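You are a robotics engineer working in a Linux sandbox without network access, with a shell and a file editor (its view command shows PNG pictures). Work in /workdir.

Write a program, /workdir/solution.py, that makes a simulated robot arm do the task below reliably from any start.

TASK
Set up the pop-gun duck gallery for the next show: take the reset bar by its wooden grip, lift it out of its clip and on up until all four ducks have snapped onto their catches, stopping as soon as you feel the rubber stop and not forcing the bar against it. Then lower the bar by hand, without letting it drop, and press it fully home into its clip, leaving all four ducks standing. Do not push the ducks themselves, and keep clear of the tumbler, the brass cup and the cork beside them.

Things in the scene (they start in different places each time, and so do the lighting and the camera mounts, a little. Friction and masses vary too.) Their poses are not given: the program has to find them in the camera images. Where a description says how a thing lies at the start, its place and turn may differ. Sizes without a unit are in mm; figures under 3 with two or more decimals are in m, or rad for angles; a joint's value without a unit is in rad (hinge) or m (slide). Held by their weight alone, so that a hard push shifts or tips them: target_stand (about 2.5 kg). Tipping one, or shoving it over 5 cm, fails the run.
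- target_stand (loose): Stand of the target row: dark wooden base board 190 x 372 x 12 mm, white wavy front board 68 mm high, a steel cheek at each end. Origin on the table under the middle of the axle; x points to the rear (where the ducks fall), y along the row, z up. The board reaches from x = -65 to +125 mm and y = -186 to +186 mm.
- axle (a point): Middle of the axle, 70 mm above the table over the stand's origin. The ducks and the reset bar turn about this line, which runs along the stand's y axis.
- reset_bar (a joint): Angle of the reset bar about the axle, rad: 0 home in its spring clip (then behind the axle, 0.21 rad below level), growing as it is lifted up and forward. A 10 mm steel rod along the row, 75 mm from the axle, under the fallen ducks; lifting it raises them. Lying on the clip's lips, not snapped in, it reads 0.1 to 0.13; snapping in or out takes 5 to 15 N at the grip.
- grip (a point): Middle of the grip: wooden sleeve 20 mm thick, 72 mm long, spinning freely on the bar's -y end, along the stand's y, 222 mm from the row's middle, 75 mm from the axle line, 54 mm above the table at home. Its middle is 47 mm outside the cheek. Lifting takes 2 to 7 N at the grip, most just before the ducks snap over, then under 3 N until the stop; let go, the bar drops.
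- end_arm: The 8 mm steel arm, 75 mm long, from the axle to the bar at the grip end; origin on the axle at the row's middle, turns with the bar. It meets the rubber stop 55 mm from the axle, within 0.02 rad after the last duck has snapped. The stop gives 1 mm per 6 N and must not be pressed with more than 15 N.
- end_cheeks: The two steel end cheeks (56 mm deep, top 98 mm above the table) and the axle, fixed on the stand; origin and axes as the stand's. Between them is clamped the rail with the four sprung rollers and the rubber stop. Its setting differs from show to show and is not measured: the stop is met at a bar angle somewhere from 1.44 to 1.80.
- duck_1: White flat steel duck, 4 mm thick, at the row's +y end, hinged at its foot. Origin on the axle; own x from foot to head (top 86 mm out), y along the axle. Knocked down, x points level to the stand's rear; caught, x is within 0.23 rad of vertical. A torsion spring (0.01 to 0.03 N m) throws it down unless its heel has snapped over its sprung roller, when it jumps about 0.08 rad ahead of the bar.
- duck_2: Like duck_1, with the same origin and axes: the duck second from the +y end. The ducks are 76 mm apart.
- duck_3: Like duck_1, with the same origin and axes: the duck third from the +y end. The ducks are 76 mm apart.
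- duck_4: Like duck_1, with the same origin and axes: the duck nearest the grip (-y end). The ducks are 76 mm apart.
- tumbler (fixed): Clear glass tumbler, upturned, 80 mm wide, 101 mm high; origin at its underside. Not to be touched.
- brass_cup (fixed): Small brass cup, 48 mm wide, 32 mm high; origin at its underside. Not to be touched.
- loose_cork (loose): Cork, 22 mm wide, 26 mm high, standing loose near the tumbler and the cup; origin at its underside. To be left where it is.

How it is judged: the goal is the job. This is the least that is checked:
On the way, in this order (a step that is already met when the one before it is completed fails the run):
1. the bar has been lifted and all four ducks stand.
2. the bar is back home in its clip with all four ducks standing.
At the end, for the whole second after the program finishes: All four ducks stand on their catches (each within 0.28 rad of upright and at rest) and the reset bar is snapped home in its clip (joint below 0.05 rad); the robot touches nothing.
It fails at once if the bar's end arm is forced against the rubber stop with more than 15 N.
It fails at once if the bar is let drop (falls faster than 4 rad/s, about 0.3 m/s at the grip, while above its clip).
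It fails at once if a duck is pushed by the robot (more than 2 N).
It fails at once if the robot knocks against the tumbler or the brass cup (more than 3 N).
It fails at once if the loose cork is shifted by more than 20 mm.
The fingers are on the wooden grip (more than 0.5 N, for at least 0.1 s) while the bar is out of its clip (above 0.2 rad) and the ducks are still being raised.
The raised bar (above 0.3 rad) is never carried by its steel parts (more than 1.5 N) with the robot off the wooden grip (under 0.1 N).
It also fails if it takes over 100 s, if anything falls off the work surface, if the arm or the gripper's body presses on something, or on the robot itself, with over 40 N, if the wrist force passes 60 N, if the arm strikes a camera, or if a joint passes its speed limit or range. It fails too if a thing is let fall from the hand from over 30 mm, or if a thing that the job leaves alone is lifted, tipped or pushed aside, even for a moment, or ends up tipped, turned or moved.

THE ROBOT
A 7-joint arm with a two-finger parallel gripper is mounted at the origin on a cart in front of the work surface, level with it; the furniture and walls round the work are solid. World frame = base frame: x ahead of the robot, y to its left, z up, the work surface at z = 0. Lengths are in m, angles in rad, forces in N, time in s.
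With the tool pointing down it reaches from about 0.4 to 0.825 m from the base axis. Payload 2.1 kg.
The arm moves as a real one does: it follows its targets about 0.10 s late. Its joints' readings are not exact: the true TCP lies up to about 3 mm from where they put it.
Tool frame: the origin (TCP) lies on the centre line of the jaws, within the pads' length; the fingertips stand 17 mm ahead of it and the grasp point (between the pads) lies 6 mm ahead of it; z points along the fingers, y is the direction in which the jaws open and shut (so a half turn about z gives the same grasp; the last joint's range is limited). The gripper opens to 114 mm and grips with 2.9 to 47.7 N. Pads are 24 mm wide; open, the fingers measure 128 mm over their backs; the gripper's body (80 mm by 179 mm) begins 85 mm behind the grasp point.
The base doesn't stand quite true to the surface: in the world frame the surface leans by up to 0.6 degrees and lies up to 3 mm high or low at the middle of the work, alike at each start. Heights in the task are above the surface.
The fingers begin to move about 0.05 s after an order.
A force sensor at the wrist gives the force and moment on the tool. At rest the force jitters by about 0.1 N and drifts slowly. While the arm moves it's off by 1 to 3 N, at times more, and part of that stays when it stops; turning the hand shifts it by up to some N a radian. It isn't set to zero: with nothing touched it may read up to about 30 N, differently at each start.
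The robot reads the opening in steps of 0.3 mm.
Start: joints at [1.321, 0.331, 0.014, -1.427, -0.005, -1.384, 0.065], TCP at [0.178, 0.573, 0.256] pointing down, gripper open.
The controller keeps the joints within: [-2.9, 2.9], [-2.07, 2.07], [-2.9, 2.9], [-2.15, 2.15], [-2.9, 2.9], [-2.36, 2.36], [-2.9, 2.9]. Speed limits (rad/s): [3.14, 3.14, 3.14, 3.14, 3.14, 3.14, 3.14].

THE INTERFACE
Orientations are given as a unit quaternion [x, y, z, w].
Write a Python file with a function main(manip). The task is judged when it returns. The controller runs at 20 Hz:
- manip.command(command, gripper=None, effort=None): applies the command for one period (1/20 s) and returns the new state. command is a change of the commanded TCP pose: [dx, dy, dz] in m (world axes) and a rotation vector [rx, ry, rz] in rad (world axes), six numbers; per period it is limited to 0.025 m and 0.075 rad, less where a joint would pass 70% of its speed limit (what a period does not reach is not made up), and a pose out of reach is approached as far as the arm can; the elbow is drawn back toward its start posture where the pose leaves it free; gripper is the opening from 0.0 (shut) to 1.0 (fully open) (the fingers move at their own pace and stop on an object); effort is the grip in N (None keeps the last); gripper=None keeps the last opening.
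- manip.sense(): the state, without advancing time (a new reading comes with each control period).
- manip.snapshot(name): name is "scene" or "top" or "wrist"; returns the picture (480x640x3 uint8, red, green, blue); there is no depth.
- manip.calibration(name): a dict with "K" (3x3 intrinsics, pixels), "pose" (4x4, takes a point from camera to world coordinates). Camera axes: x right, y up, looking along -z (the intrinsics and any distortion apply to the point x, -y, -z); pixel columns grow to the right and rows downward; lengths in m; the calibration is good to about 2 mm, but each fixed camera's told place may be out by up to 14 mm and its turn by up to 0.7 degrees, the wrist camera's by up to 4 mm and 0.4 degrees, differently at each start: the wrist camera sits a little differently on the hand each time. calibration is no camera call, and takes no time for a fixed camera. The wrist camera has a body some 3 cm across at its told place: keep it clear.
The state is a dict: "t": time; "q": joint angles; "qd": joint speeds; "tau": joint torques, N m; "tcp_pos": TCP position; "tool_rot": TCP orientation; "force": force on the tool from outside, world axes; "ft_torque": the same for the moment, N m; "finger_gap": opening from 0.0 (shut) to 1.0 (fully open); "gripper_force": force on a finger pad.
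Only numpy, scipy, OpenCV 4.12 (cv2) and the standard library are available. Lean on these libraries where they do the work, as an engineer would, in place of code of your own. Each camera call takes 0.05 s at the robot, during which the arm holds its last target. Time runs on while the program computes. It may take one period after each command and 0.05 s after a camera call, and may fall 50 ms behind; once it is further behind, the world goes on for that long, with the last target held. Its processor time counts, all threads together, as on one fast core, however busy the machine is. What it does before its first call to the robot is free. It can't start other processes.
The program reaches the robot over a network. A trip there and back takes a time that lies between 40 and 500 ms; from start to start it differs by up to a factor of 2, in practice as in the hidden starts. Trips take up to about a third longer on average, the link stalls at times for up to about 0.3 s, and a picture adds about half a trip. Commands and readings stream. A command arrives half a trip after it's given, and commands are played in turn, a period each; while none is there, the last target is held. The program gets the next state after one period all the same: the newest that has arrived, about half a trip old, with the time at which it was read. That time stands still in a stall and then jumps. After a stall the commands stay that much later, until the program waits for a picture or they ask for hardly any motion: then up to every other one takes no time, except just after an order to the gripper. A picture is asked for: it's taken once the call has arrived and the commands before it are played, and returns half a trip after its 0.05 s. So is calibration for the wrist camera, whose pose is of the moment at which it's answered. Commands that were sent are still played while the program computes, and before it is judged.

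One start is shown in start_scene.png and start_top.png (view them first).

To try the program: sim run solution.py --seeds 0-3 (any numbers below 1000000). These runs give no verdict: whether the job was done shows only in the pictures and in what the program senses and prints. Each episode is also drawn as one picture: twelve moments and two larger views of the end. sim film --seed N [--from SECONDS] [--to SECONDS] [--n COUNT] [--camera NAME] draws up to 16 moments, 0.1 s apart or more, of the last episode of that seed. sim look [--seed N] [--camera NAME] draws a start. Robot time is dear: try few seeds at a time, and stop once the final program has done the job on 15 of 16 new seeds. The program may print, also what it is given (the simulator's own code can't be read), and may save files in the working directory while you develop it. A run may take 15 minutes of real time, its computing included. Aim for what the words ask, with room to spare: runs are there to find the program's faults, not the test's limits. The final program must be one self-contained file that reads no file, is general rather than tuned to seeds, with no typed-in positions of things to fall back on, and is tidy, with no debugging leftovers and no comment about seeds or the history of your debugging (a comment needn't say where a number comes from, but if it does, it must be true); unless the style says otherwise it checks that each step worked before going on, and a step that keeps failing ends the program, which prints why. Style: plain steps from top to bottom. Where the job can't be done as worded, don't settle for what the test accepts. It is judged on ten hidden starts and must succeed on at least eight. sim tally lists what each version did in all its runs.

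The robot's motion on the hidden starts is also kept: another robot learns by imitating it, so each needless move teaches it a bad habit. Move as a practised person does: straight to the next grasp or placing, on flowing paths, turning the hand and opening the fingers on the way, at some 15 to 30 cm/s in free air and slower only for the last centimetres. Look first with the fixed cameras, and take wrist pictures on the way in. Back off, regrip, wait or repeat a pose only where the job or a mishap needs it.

View /workdir/start_scene.png

View /workdir/start_top.png

```bash
cd /workdir; ls -la; sim --help; sim run --help; sim look --help; sim film --help; nproc; python3 -c "import cv2,scipy,matplotlib"
```

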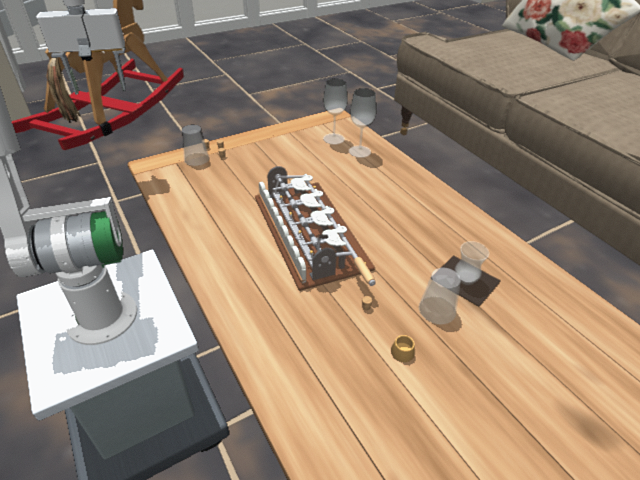

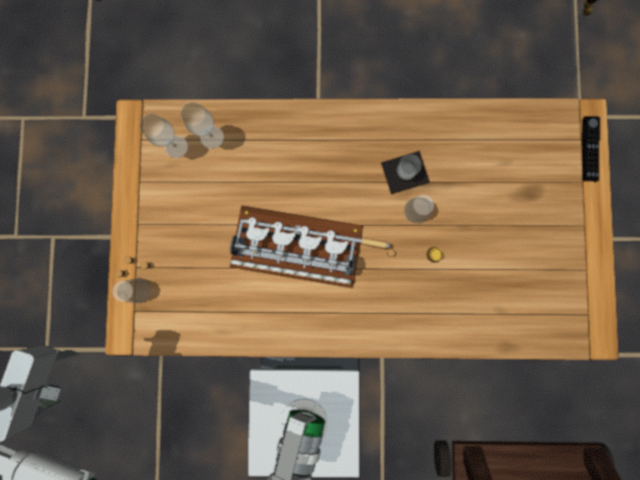

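```text
total 920
drwxr-xr-x  3 agent agent   4096 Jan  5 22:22 .
drwxr-xr-x 23 root  root    4096 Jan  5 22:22 ..
drwxr-xr-x  2 agent agent   4096 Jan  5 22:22 pics
-rw-r--r--  1 agent agent 487680 Jan  1  1970 start_scene.png
-rw-r--r--  1 agent agent 436169 Jan  1  1970 start_top.png
usage: sim [-h] {run,look,film,tally} ...

positional arguments:
  {run,look,film,tally}

options:
  -h, --help            show this help message and exit
usage: sim run [-h] [--seeds SEEDS] [--film] program

positional arguments:
  program

options:
  -h, --help     show this help message and exit
  --seeds SEEDS
  --film
usage: sim look [-h] [--seed SEED] [--camera CAMERA]

options:
  -h, --help       show this help message and exit
  --seed SEED
  --camera CAMERA
usage: sim film [-h] [--seed SEED] [--from START] [--to STOP] [--n N]
                [--camera CAMERA]

options:
  -h, --help       show this help message and exit
  --seed SEED
  --from START
  --to STOP
  --n N
  --camera CAMERA
4
Traceback (most recent call last):
  File "<string>", line 1, in <module>
    import cv2,scipy,matplotlib
ModuleNotFoundError: No module named 'matplotlib'
```

```bash
cd /workdir; mkdir -p data; cat > probe.py <<'E'
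import numpy as np, cv2, pickle, time, os
def main(m):
    s=m.sense(); print(s)
    d={}
    for n in ('top','scene','wrist'):
        d[n]=(m.snapshot(n),m.calibration(n)); print(n,m.sense()['t'],d[n][1])
    d['s']=s
    pickle.dump(d,open('data/p_%d.pkl'%(abs(s['force'][0])*1e5),'wb'))
E
time sim run probe.py --seeds 0-1; for i in 2 3 4 5 6 7; do sim look --seed $i --camera top; done; ls pics data
```

```text
seed 0: ran (1.84 s)
  peaks (forces smoothed over 0.04 s; joint_speed as a share of its limit): {'wrist_N': 0.01, 'joint_speed': 0.0}
  printed:
    {'t': 0.0, 'q': array([ 1.32159942,  0.33475156,  0.01726993, -1.42730859, -0.00452299,
           -1.38034131,  0.06638524]), 'qd': array([-1.01103817e-03, -4.53266754e-04, -1.12268612e-03,  1.48979889e-04,
           -3.00759876e-05,  2.15305091e-03, -3.82020058e-04]), 'tau': array([-2.09933759e-02, -1.90544172e+01, -9.09987431e-01,  1.25348503e+01,
           -6.00434119e-01, -2.47789215e-03,  6.76256949e-02]), 'tcp_pos': array([0.17608417, 0.57508931, 0.25289398]), 'tool_rot': array([ 8.04363328e-01,  5.94137284e-01, -6.88203865e-04, -2.25076114e-04]), 'force': array([  4.18001755,   7.89473377, -13.21479512]), 'ft_torque': array([ 0.19849315, -0.25133949, -0.08868271]), 'gripper_force': 0.0, 'finger_gap': 1.0000176149374669}
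    top 0.1167 {'K': array([[462.04546356,   0.        , 323.18629957],
           [  0.        , 462.04546356, 243.28293544],
           [  0.        ,   0.        ,   1.        ]]), 'pose': array([[-0.00299446,  0.99705096, -0.07668392,  0.41178023],
           [-0.99996163, -0.00235426,  0.00843767, -0.04217363],
           [ 0.00823225,  0.07670624,  0.99701975,  1.3855329 ],
           [ 0.        ,  0.        ,  0.        ,  1.        ]])}
    scene 0.2833 {'K': array([[465.02165971,   0.        , 318.18775654],
           [  0.        , 465.02165971, 232.73856821],
           [  0.        ,   0.        ,   1.        ]]), 'pose': array([[ 0.84502913,  0.36681279, -0.38906831,  0.06098625],
           [-0.53386088,  0.53751445, -0.65274097, -0.79096912],
           [-0.0303039 ,  0.75929349,  0.65004237,  0.78091443],
           [ 0.        ,  0.        ,  0.        ,  1.        ]])}
    wrist 0.5083 {'K': array([[452.37546623,   0.        , 315.11958102],
           [  0.        , 452.37546623, 234.33207698],
           [  0.        ,   0.        ,   1.        ]]), 'pose': array([[ 0.95576235,  0.28393605,  0.0768027 ,  0.19489238],
           [-0.29412814,  0.92491304,  0.24088276,  0.64931691],
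           [-0.00264052, -0.2528165 ,  0.96751064,  0.41335053],
           [ 0.        ,  0.        ,  0.        ,  1.        ]])}
seed 1: ran (2.06 s)
  peaks (forces smoothed over 0.04 s; joint_speed as a share of its limit): {'wrist_N': 0.01, 'joint_speed': 0.0}
  printed:
    {'t': 0.0, 'q': array([ 1.3216008 ,  0.33475283,  0.017268  , -1.42730996, -0.0045226 ,
           -1.38033765,  0.06638251]), 'qd': array([-8.54886939e-04, -5.66985362e-05,  9.14609967e-04,  1.07276291e-03,
            1.03965281e-04,  1.34250411e-03, -7.60913341e-05]), 'tau': array([-1.33042447e-02, -1.89972028e+01, -8.82482365e-01,  1.26029577e+01,
           -5.49468223e-01,  1.94964607e-02,  6.67298706e-02]), 'tcp_pos': array([0.1760844 , 0.5750898 , 0.25289265]), 'tool_rot': array([ 8.04362667e-01,  5.94138180e-01, -6.87747087e-04, -2.25314851e-04]), 'force': array([ 1.13718254, -7.62557053, -3.41029259]), 'ft_torque': array([-0.08411036,  0.02046987, -0.0854376 ]), 'gripper_force': 0.0, 'finger_gap': 1.0000176149374669}
    top 0.1667 {'K': array([[462.04546356,   0.        , 323.18629957],
           [  0.        , 462.04546356, 243.28293544],
           [  0.        ,   0.        ,   1.        ]]), 'pose': array([[-0.01898758,  0.99842247, -0.05283971,  0.40162415],
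           [-0.99979171, -0.01856494,  0.00847797, -0.04992225],
           [ 0.00748363,  0.05298968,  0.99856702,  1.37478864],
           [ 0.        ,  0.        ,  0.        ,  1.        ]])}
    scene 0.375 {'K': array([[465.02165971,   0.        , 318.18775654],
           [  0.        , 465.02165971, 232.73856821],
           [  0.        ,   0.        ,   1.        ]]), 'pose': array([[ 0.84867181,  0.34307334, -0.40256284,  0.08060027],
           [-0.52891506,  0.54724637, -0.64866807, -0.77028434],
           [-0.00223966,  0.76342786,  0.64588923,  0.77570316],
           [ 0.        ,  0.        ,  0.        ,  1.        ]])}
    wrist 0.7083 {'K': array([[452.37546623,   0.        , 315.11958102],
           [  0.        , 452.37546623, 234.33207698],
           [  0.        ,   0.        ,   1.        ]]), 'pose': array([[ 0.95576212,  0.28393646,  0.07680401,  0.19488608],
           [-0.29412887,  0.92491314,  0.2408815 ,  0.64931981],
           [-0.002642  , -0.25281569,  0.96751085,  0.41334836],
           [ 0.        ,  0.        ,  0.        ,  1.        ]])}
2 run
picture: /workdir/pics/look_1.png
picture: /workdir/pics/look_2.png
picture: /workdir/pics/look_3.png
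picture: /workdir/pics/look_4.png
picture: /workdir/pics/look_5.png
picture: /workdir/pics/look_6.png
data:
p_113718.pkl
p_418001.pkl

pics:
look_1.png
look_2.png
look_3.png
look_4.png
look_5.png
look_6.png

real	0m5.900s
user	0m0.026s
sys	0m0.000s
```

```bash
cd /workdir; python3 -c "
import cv2,numpy as np
I=[cv2.imread(f'pics/look_{i}.png') for i in range(1,7)];print(I[0].shape)
I=[cv2.resize(i[100:380,150:550],None,fx=1.6,fy=1.6,interpolation=cv2.INTER_CUBIC) for i in I]
cv2.imwrite('v.png',np.vstack([np.hstack(I[:3]),np.hstack(I[3:])]))
a=cv2.imread('start_scene.png')[150:330,230:420];cv2.imwrite('v2.png',cv2.resize(a,None,fx=5,fy=5,interpolation=cv2.INTER_CUBIC))"
```

View /workdir/v.png

View /workdir/v2.png

```text
(480, 640, 3)
```

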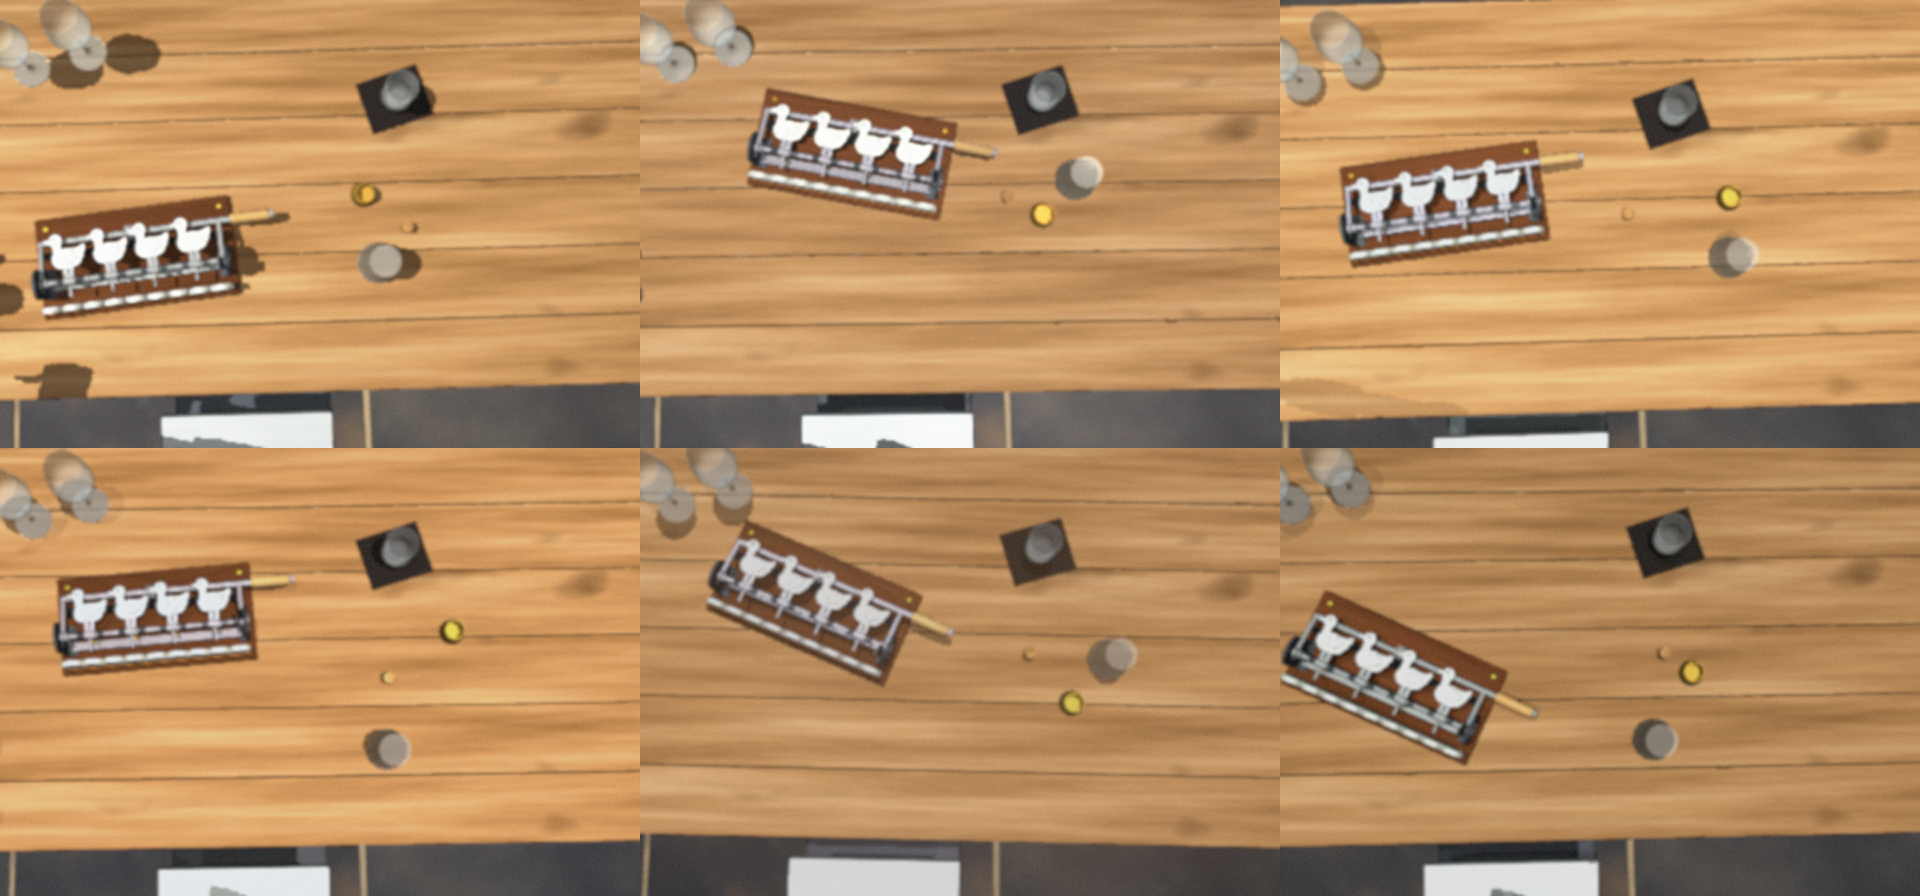

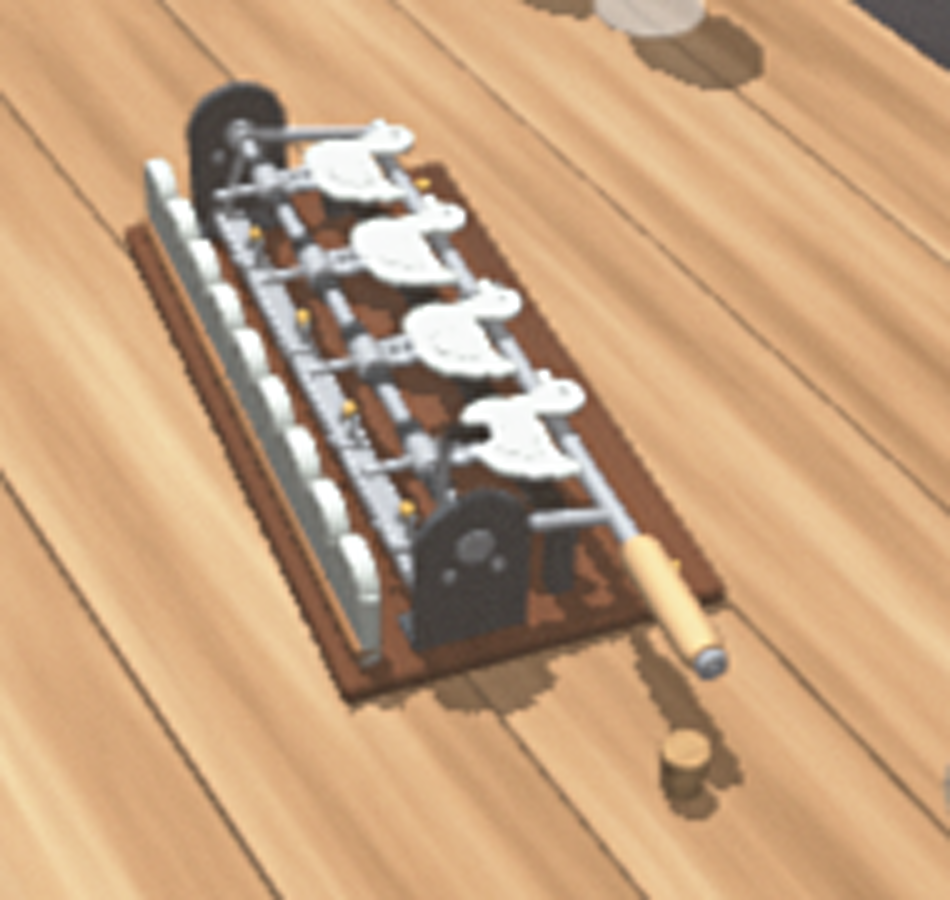

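```bash
cd /workdir; cat > probe.py <<'E'
import numpy as np, cv2, pickle, itertools
from scipy.spatial.transform import Rotation as Rot
def plan(img,cal,z,org,yaw,size,res):
    c,s=np.cos(yaw),np.sin(yaw)
    P=cal['K']@np.diag([1,-1,-1])@np.linalg.inv(cal['pose'])[:3]
    G=np.array([[c*res,-s*res,org[0]],[s*res,c*res,org[1]],[0,0,z],[0,0,1]])
    return cv2.warpPerspective(img,P@G,size,flags=cv2.INTER_LINEAR|cv2.WARP_INVERSE_MAP)
def coarse(img,cal):
    v=plan(img,cal,.072,(.2,-.6),0,(400,600),.002)
    h=cv2.cvtColor(v,cv2.COLOR_RGB2HSV)
    k=((h[...,1]<45)&(h[...,2]>170)).astype(np.uint8)
    k=cv2.morphologyEx(k,cv2.MORPH_OPEN,cv2.getStructuringElement(cv2.MORPH_ELLIPSE,(13,13)))
    n,l,st,c=cv2.connectedComponentsWithStats(k)
    c=c[1:]*.002+[.2,-.6];c=c[np.argsort(c[:,1])];best=None
    for q in itertools.combinations(c,4):
        q=np.array(q);d=q[3]-q[0];d/=np.linalg.norm(d)
        e=np.abs(q-q.mean(0)-np.outer([-.114,-.038,.038,.114],d)).max()
        if best is None or e<best[0]:best=(e,q.mean(0),d)
    e,o,d=best;x=np.array([d[1],-d[0]]);print(e,o,d)
    return o-.05*x,np.arctan2(x[1],x[0])
def main(m):
    s=m.sense();d={'s':s,'w':[]};log=[]
    for n in ('top','scene','wrist'): d[n]=(m.snapshot(n),m.calibration(n))
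    o,yaw=coarse(*d['top']);d['o']=(o,yaw)
    S=Rot.from_euler('z',yaw);o=np.r_[o,0]
    R=S*Rot.from_matrix([[0,1,0],[1,0,0],[0,0,-1]])
    p=s['tcp_pos'];r=Rot.from_quat(s['tool_rot'])
    for g,n in (([.06,-.05,.23],60),([.073,-.17,.17],25),([.073,-.222,.13],20)):
        g=o+S.apply(g);rv=(R*r.inv()).as_rotvec()
        u=np.linspace(0,1,n+1);u=np.diff(u**3*(10-15*u+6*u*u))
        for a in u: log.append(m.command(np.r_[(g-p)*a,rv*a],gripper=.5))
        p,r=g,R
        for i in range(6):log.append(m.command(np.zeros(6)))
        d['w'].append((m.snapshot('wrist'),m.calibration('wrist'),m.sense()));print(m.sense()['tcp_pos']-g,m.sense()['q'],m.sense()['force'])
    d['end']=m.snapshot('scene');d['log']=log
    pickle.dump(d,open('data/p_%d.pkl'%(abs(s['force'][0])*1e5),'wb'))
E
sim run probe.py --seeds 0-1; python3 -c "
import cv2,numpy as np,pickle,glob
D=[pickle.load(open(f,'rb')) for f in sorted(glob.glob('data/p_*'))]
cv2.imwrite('v.png',np.vstack([np.hstack([w[0] for w in d['w']]) for d in D])[...,::-1])
cv2.imwrite('v2.png',np.hstack([cv2.resize(d['end'][40:360,180:500],None,fx=3,fy=3) for d in D])[...,::-1])
print(np.round(np.diff([s['t'] for s in D[0]['log']]),3))"
```

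View /workdir/v.png

View /workdir/v2.png

```text
seed 0: ran (8.82 s)
  peaks (forces smoothed over 0.04 s; joint_speed as a share of its limit): {'wrist_N': 0.66, 'joint_speed': 0.37}
  printed:
    0.0006401824698509875 [0.60873239 0.07902545] [-0.05122485  0.99868715]
    [ 0.0029064  -0.00164278  0.00265691] [ 0.21818746  0.42416606 -0.16455287 -1.36477983  0.06969833 -1.35666373
     -1.56724244] [  0.67012476   8.38217547 -12.93697983]
    [ 0.00259351 -0.0016774   0.00131475] [-0.01982584  0.49704238 -0.0954965  -1.39062974  0.04893196 -1.2558702
     -1.73951325] [  1.39826452   8.23360961 -13.28859754]
    [ 0.00160122 -0.00171398  0.00132299] [-0.12957455  0.54062481 -0.05006263 -1.4123981   0.02901564 -1.19037351
     -1.80361477] [  1.38709459   7.98302919 -13.31429942]
seed 1: ran (9.42 s)
  peaks (forces smoothed over 0.04 s; joint_speed as a share of its limit): {'wrist_N': 0.78, 'joint_speed': 0.37}
  printed:
    0.0005141488554674389 [0.45617719 0.25303512] [-0.56469525  0.82529951]
    [ 0.00216659 -0.00162431  0.00232672] [ 0.58961877  0.2423892  -0.13354211 -1.60285173  0.03420512 -1.29800528
     -1.71828444] [ 3.26355406 -3.05974559 -3.63727894]
    [ 0.00245739 -0.00155487  0.00202654] [ 0.3593692   0.37397888 -0.11003628 -1.56923758  0.04434125 -1.20020531
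     -1.92820596] [ 3.16415567 -2.90422267 -3.29987669]
    [ 0.00211882 -0.00171131  0.00198025] [ 0.24821357  0.44186714 -0.07367121 -1.56445299  0.03619029 -1.13628312
     -2.0025955 ] [ 3.46910253 -3.26438681 -3.30904247]
seed 0 drawn, picture: /workdir/pics/film_4_0.png
seed 1 drawn, picture: /workdir/pics/film_4_1.png
2 run
[0.042 0.058 0.042 0.05  0.058 0.042 0.058 0.042 0.058 0.042 0.058 0.042
 0.058 0.042 0.058 0.05  0.042 0.058 0.05  0.05  0.033 0.067 0.05  0.042
 0.05  0.058 0.05  0.042 0.058 0.05  0.05  0.033 0.067 0.05  0.042 0.05
 0.058 0.05  0.042 0.058 0.033 0.067 0.042 0.05  0.058 0.033 0.067 0.05
 0.05  0.05  0.05  0.05  0.05  0.042 0.058 0.042 0.058 0.05  0.05  0.05
 0.05  0.05  0.042 0.05  0.05  0.392 0.042 0.058 0.05  0.05  0.05  0.05
 0.05  0.042 0.058 0.05  0.042 0.05  0.05  0.05  0.058 0.042 0.05  0.05
 0.058 0.05  0.05  0.042 0.058 0.042 0.05  0.058 0.05  0.05  0.05  0.05
 0.383 0.05  0.042 0.058 0.05  0.05  0.05  0.042 0.058 0.05  0.05  0.05
 0.05  0.042 0.058 0.033 0.067 0.05  0.05  0.05  0.05  0.05  0.05  0.042
 0.058 0.042]
```

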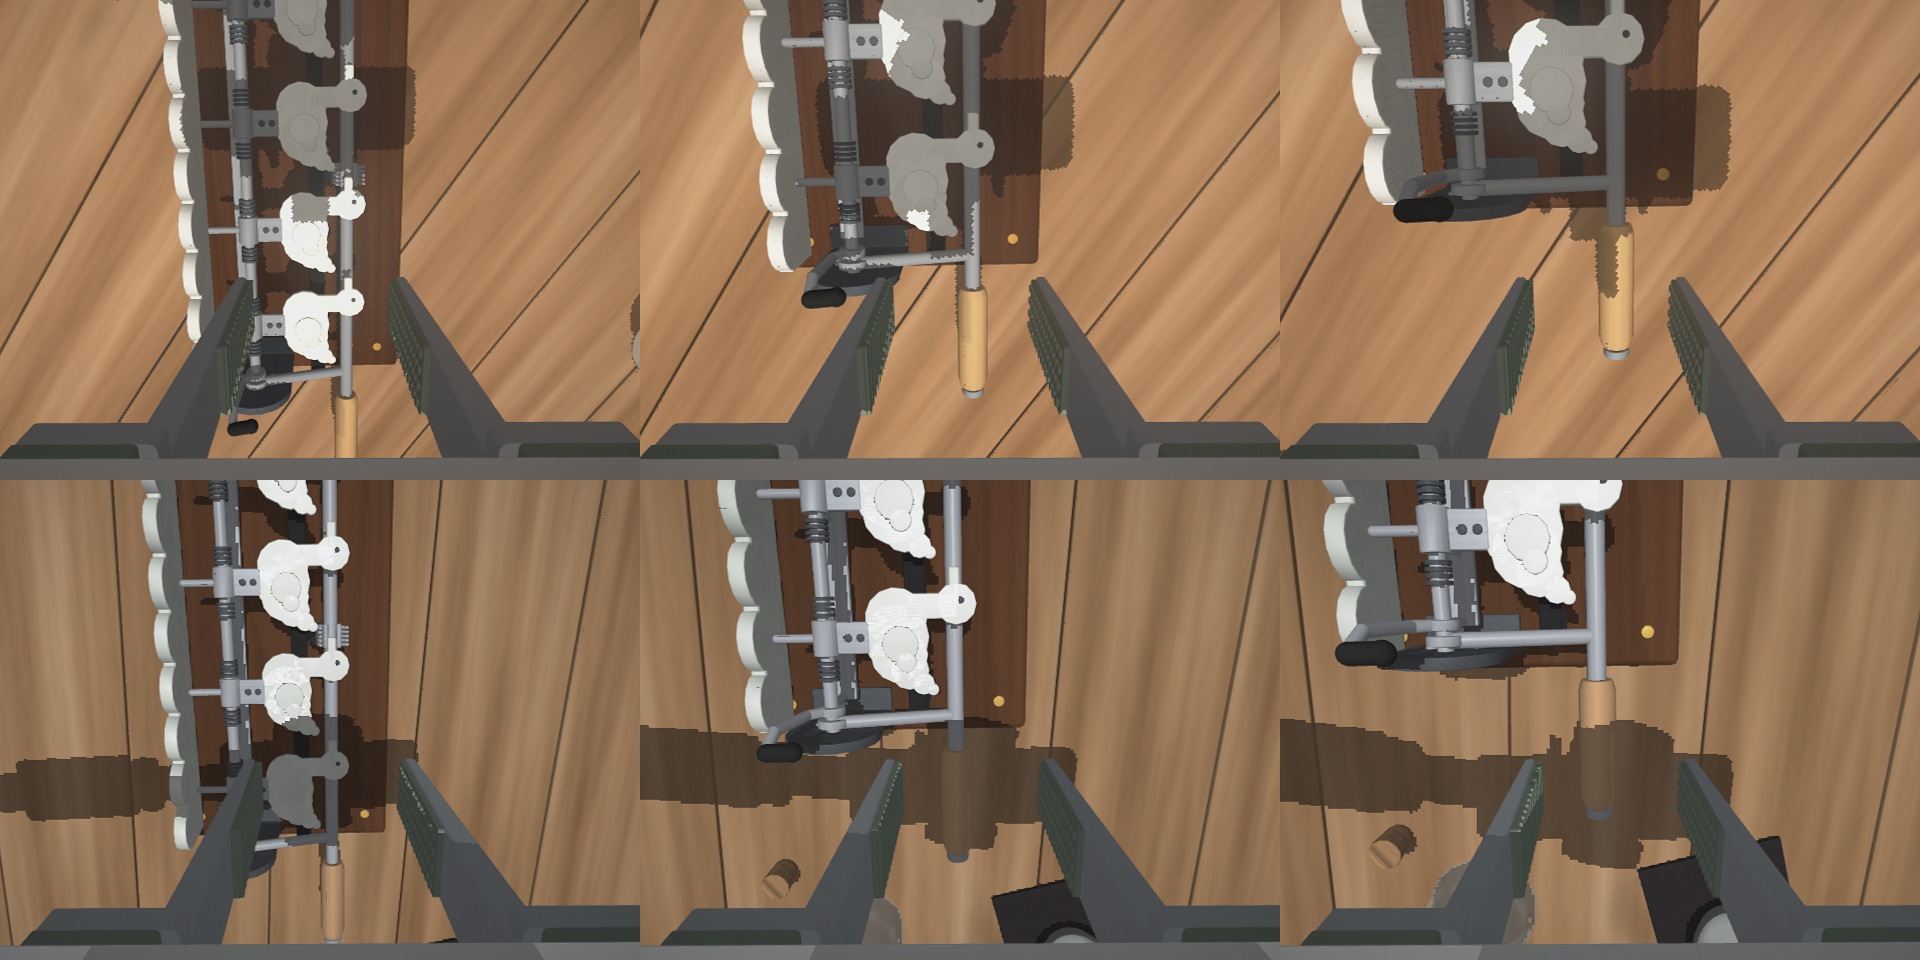

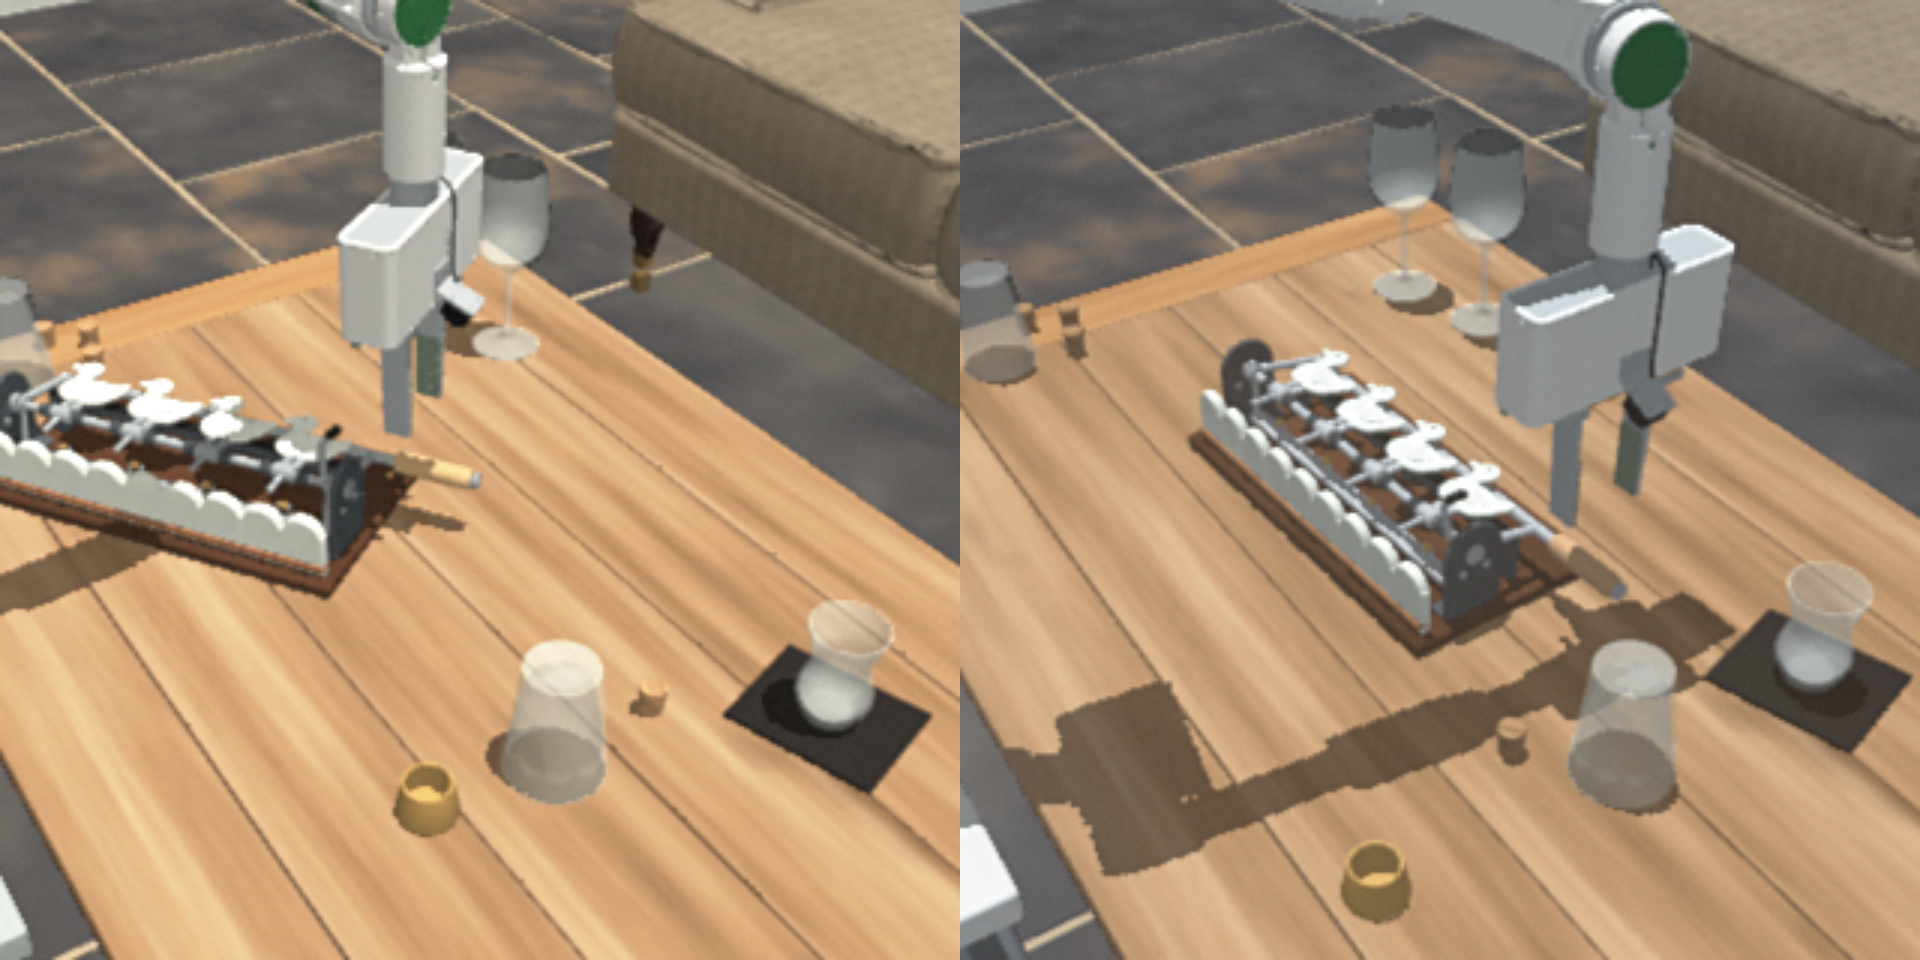

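```bash
cd /workdir; cat > vis.py <<'E'
import itertools
import cv2
import numpy as np
from scipy.spatial.transform import Rotation

AXLE_HEIGHT = 0.070
BAR_RADIUS = 0.075
HOME_DIP = 0.21
GRIP_Y = -0.222
GRIP_LENGTH = 0.072
DUCK_YS = 0.076 * np.array([-1.5, -0.5, 0.5, 1.5])
DUCK_BODY_X = 0.043

def grip_at(angle):
    return np.array([BAR_RADIUS * np.cos(angle - HOME_DIP), GRIP_Y,
                     AXLE_HEIGHT + BAR_RADIUS * np.sin(angle - HOME_DIP)])

def plan_view(image, camera, corner, axes, size, pixel):
    """Resample a picture on a level plane: columns along the axes' x, rows along their y."""
    project = camera["K"] @ np.diag([1, -1, -1]) @ np.linalg.inv(camera["pose"])[:3]
    plane = np.vstack([np.column_stack([axes.as_matrix()[:, :2] * pixel, corner]), [0, 0, 1]])
    shape = tuple(round(s / pixel) for s in size)
    return cv2.warpPerspective(image, project @ plane, shape,
                               flags=cv2.INTER_LINEAR | cv2.WARP_INVERSE_MAP)

def greyness(view):
    """1 on steel and white paint, 0 on wood, whether lit or in shadow."""
    view = view.astype(np.float32)
    return np.clip((view[..., 2] / (view[..., 0] + 1) - 0.65) / 0.25, 0, 1)

def find_grip(image, camera, guess, axes):
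    pixel, reach = 0.001, 0.035
    low, size = np.array([-0.030, -0.050]), np.array([0.050, 0.200])
    x, y = np.meshgrid(*(a + pixel * np.arange(round(s / pixel)) for a, s in zip(low, size)))
    end = GRIP_LENGTH / 2
    rod = (abs(x) < 0.0055) & (y > end)
    cap = (abs(x) < 0.0065) & (y < -end-.002) & (y > -end - 0.007)
    arm = (x < 0) & (abs(y - 0.060) < 0.0045)
    steel = (rod | cap | arm).astype(np.float32)
    best = None
    for turn in np.arange(-0.04, 0.041, 0.008):
        turned = axes * Rotation.from_euler("z", turn)
        corner = guess + turned.apply([*(low - reach), 0])
        view = greyness(plan_view(image, camera, corner, turned, size + 2 * reach, pixel))
        _, score, _, place = cv2.minMaxLoc(cv2.matchTemplate(view, steel, cv2.TM_CCOEFF_NORMED))
        if best is None or score > best[0]:
            best = score, guess + turned.apply([*(np.array(place) * pixel - reach), 0]), turned
    return best
E
cat > t.py <<'E'
from vis import *
import pickle,glob
rows=[]
for f in sorted(glob.glob('data/p_*')):
    d=pickle.load(open(f,'rb'));o,yaw=d['o'];S=Rotation.from_euler('z',yaw);g=np.r_[o,0]+S.apply(grip_at(0));r=[]
    for im,cal,s in d['w'][1:]:
        sc,p,A=find_grip(im,cal,g,S);print(sc,S.inv().apply(p-g),(A*S.inv()).as_rotvec())
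        v=plan_view(im,cal,p+A.apply([-.1,-.06,0]),A,(.2,.24),.0005)
        gr=cv2.cvtColor((greyness(v)*255).astype(np.uint8),cv2.COLOR_GRAY2RGB)
        for a in (v,gr):
            a[::40,::4]=(255,0,0);a[::4,::40]=(255,0,0);a[120,:]=(0,255,0);a[:,200]=(0,255,0)
        r+=[v,gr]
    rows.append(np.hstack(r))
cv2.imwrite('v.png',np.vstack(rows)[...,::-1])
E
python3 t.py
```

View /workdir/v.png

```text
0.5922818779945374 [ 0.00716777 -0.02094333  0.        ] [0.    0.    0.008]
0.5880727767944336 [ 0.00715977 -0.01994336  0.        ] [0.    0.    0.008]
0.604810357093811 [-0.00195194 -0.00601581  0.        ] [0.    0.    0.008]
0.5773946642875671 [-0.00191975 -0.00503136  0.        ] [0.    0.    0.016]
```

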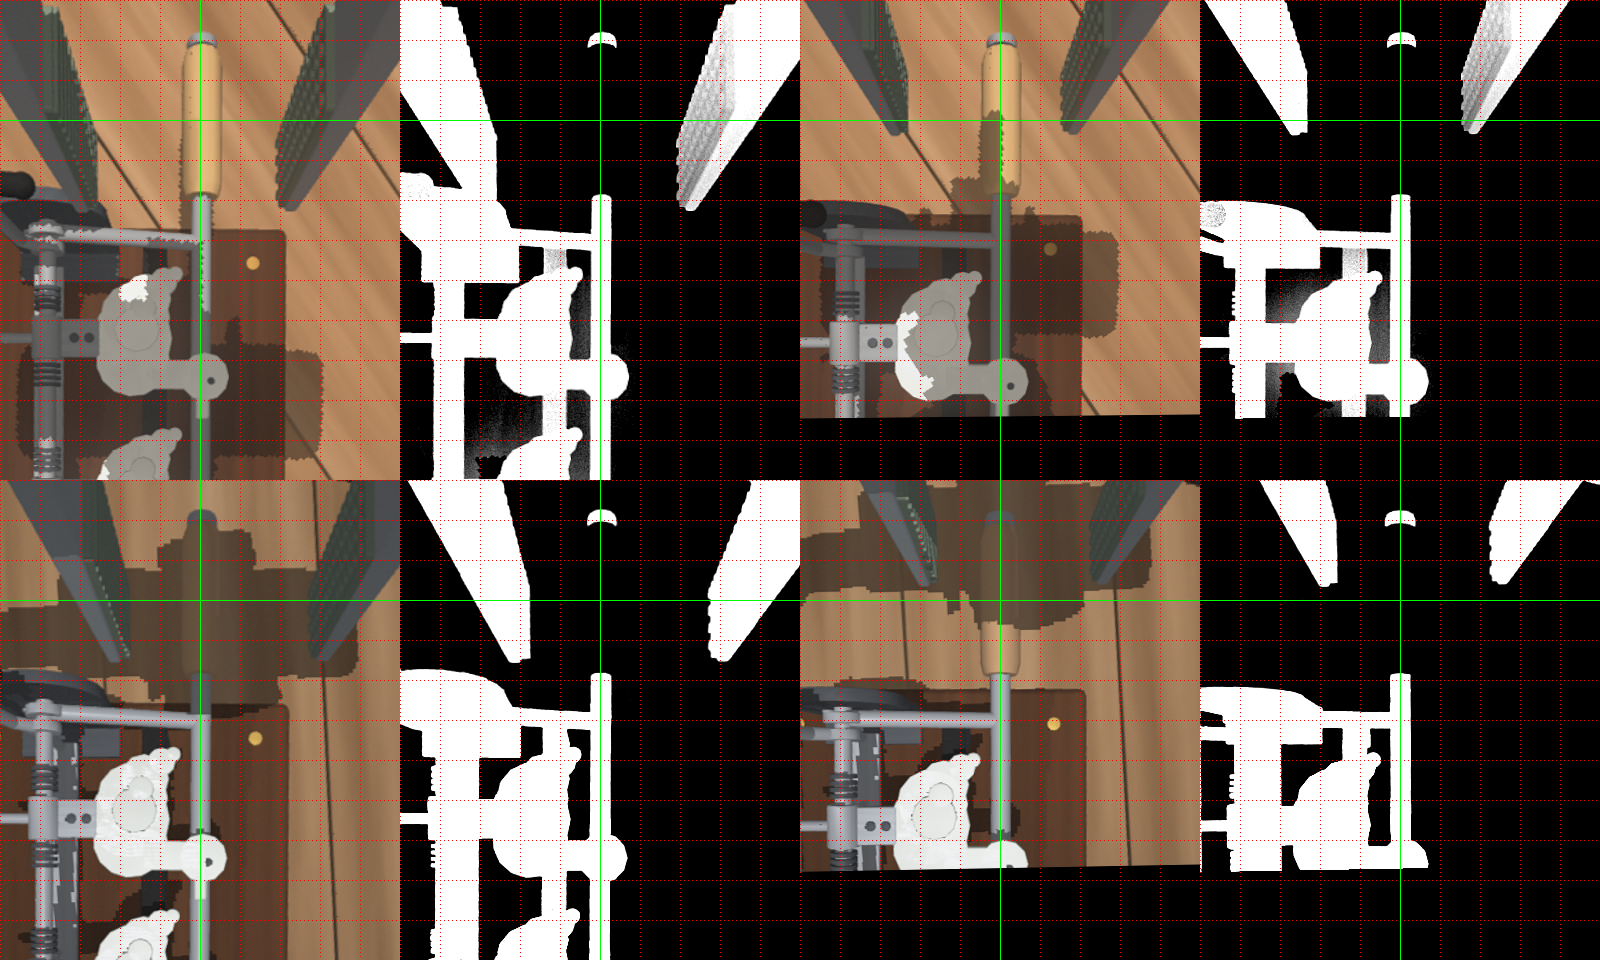

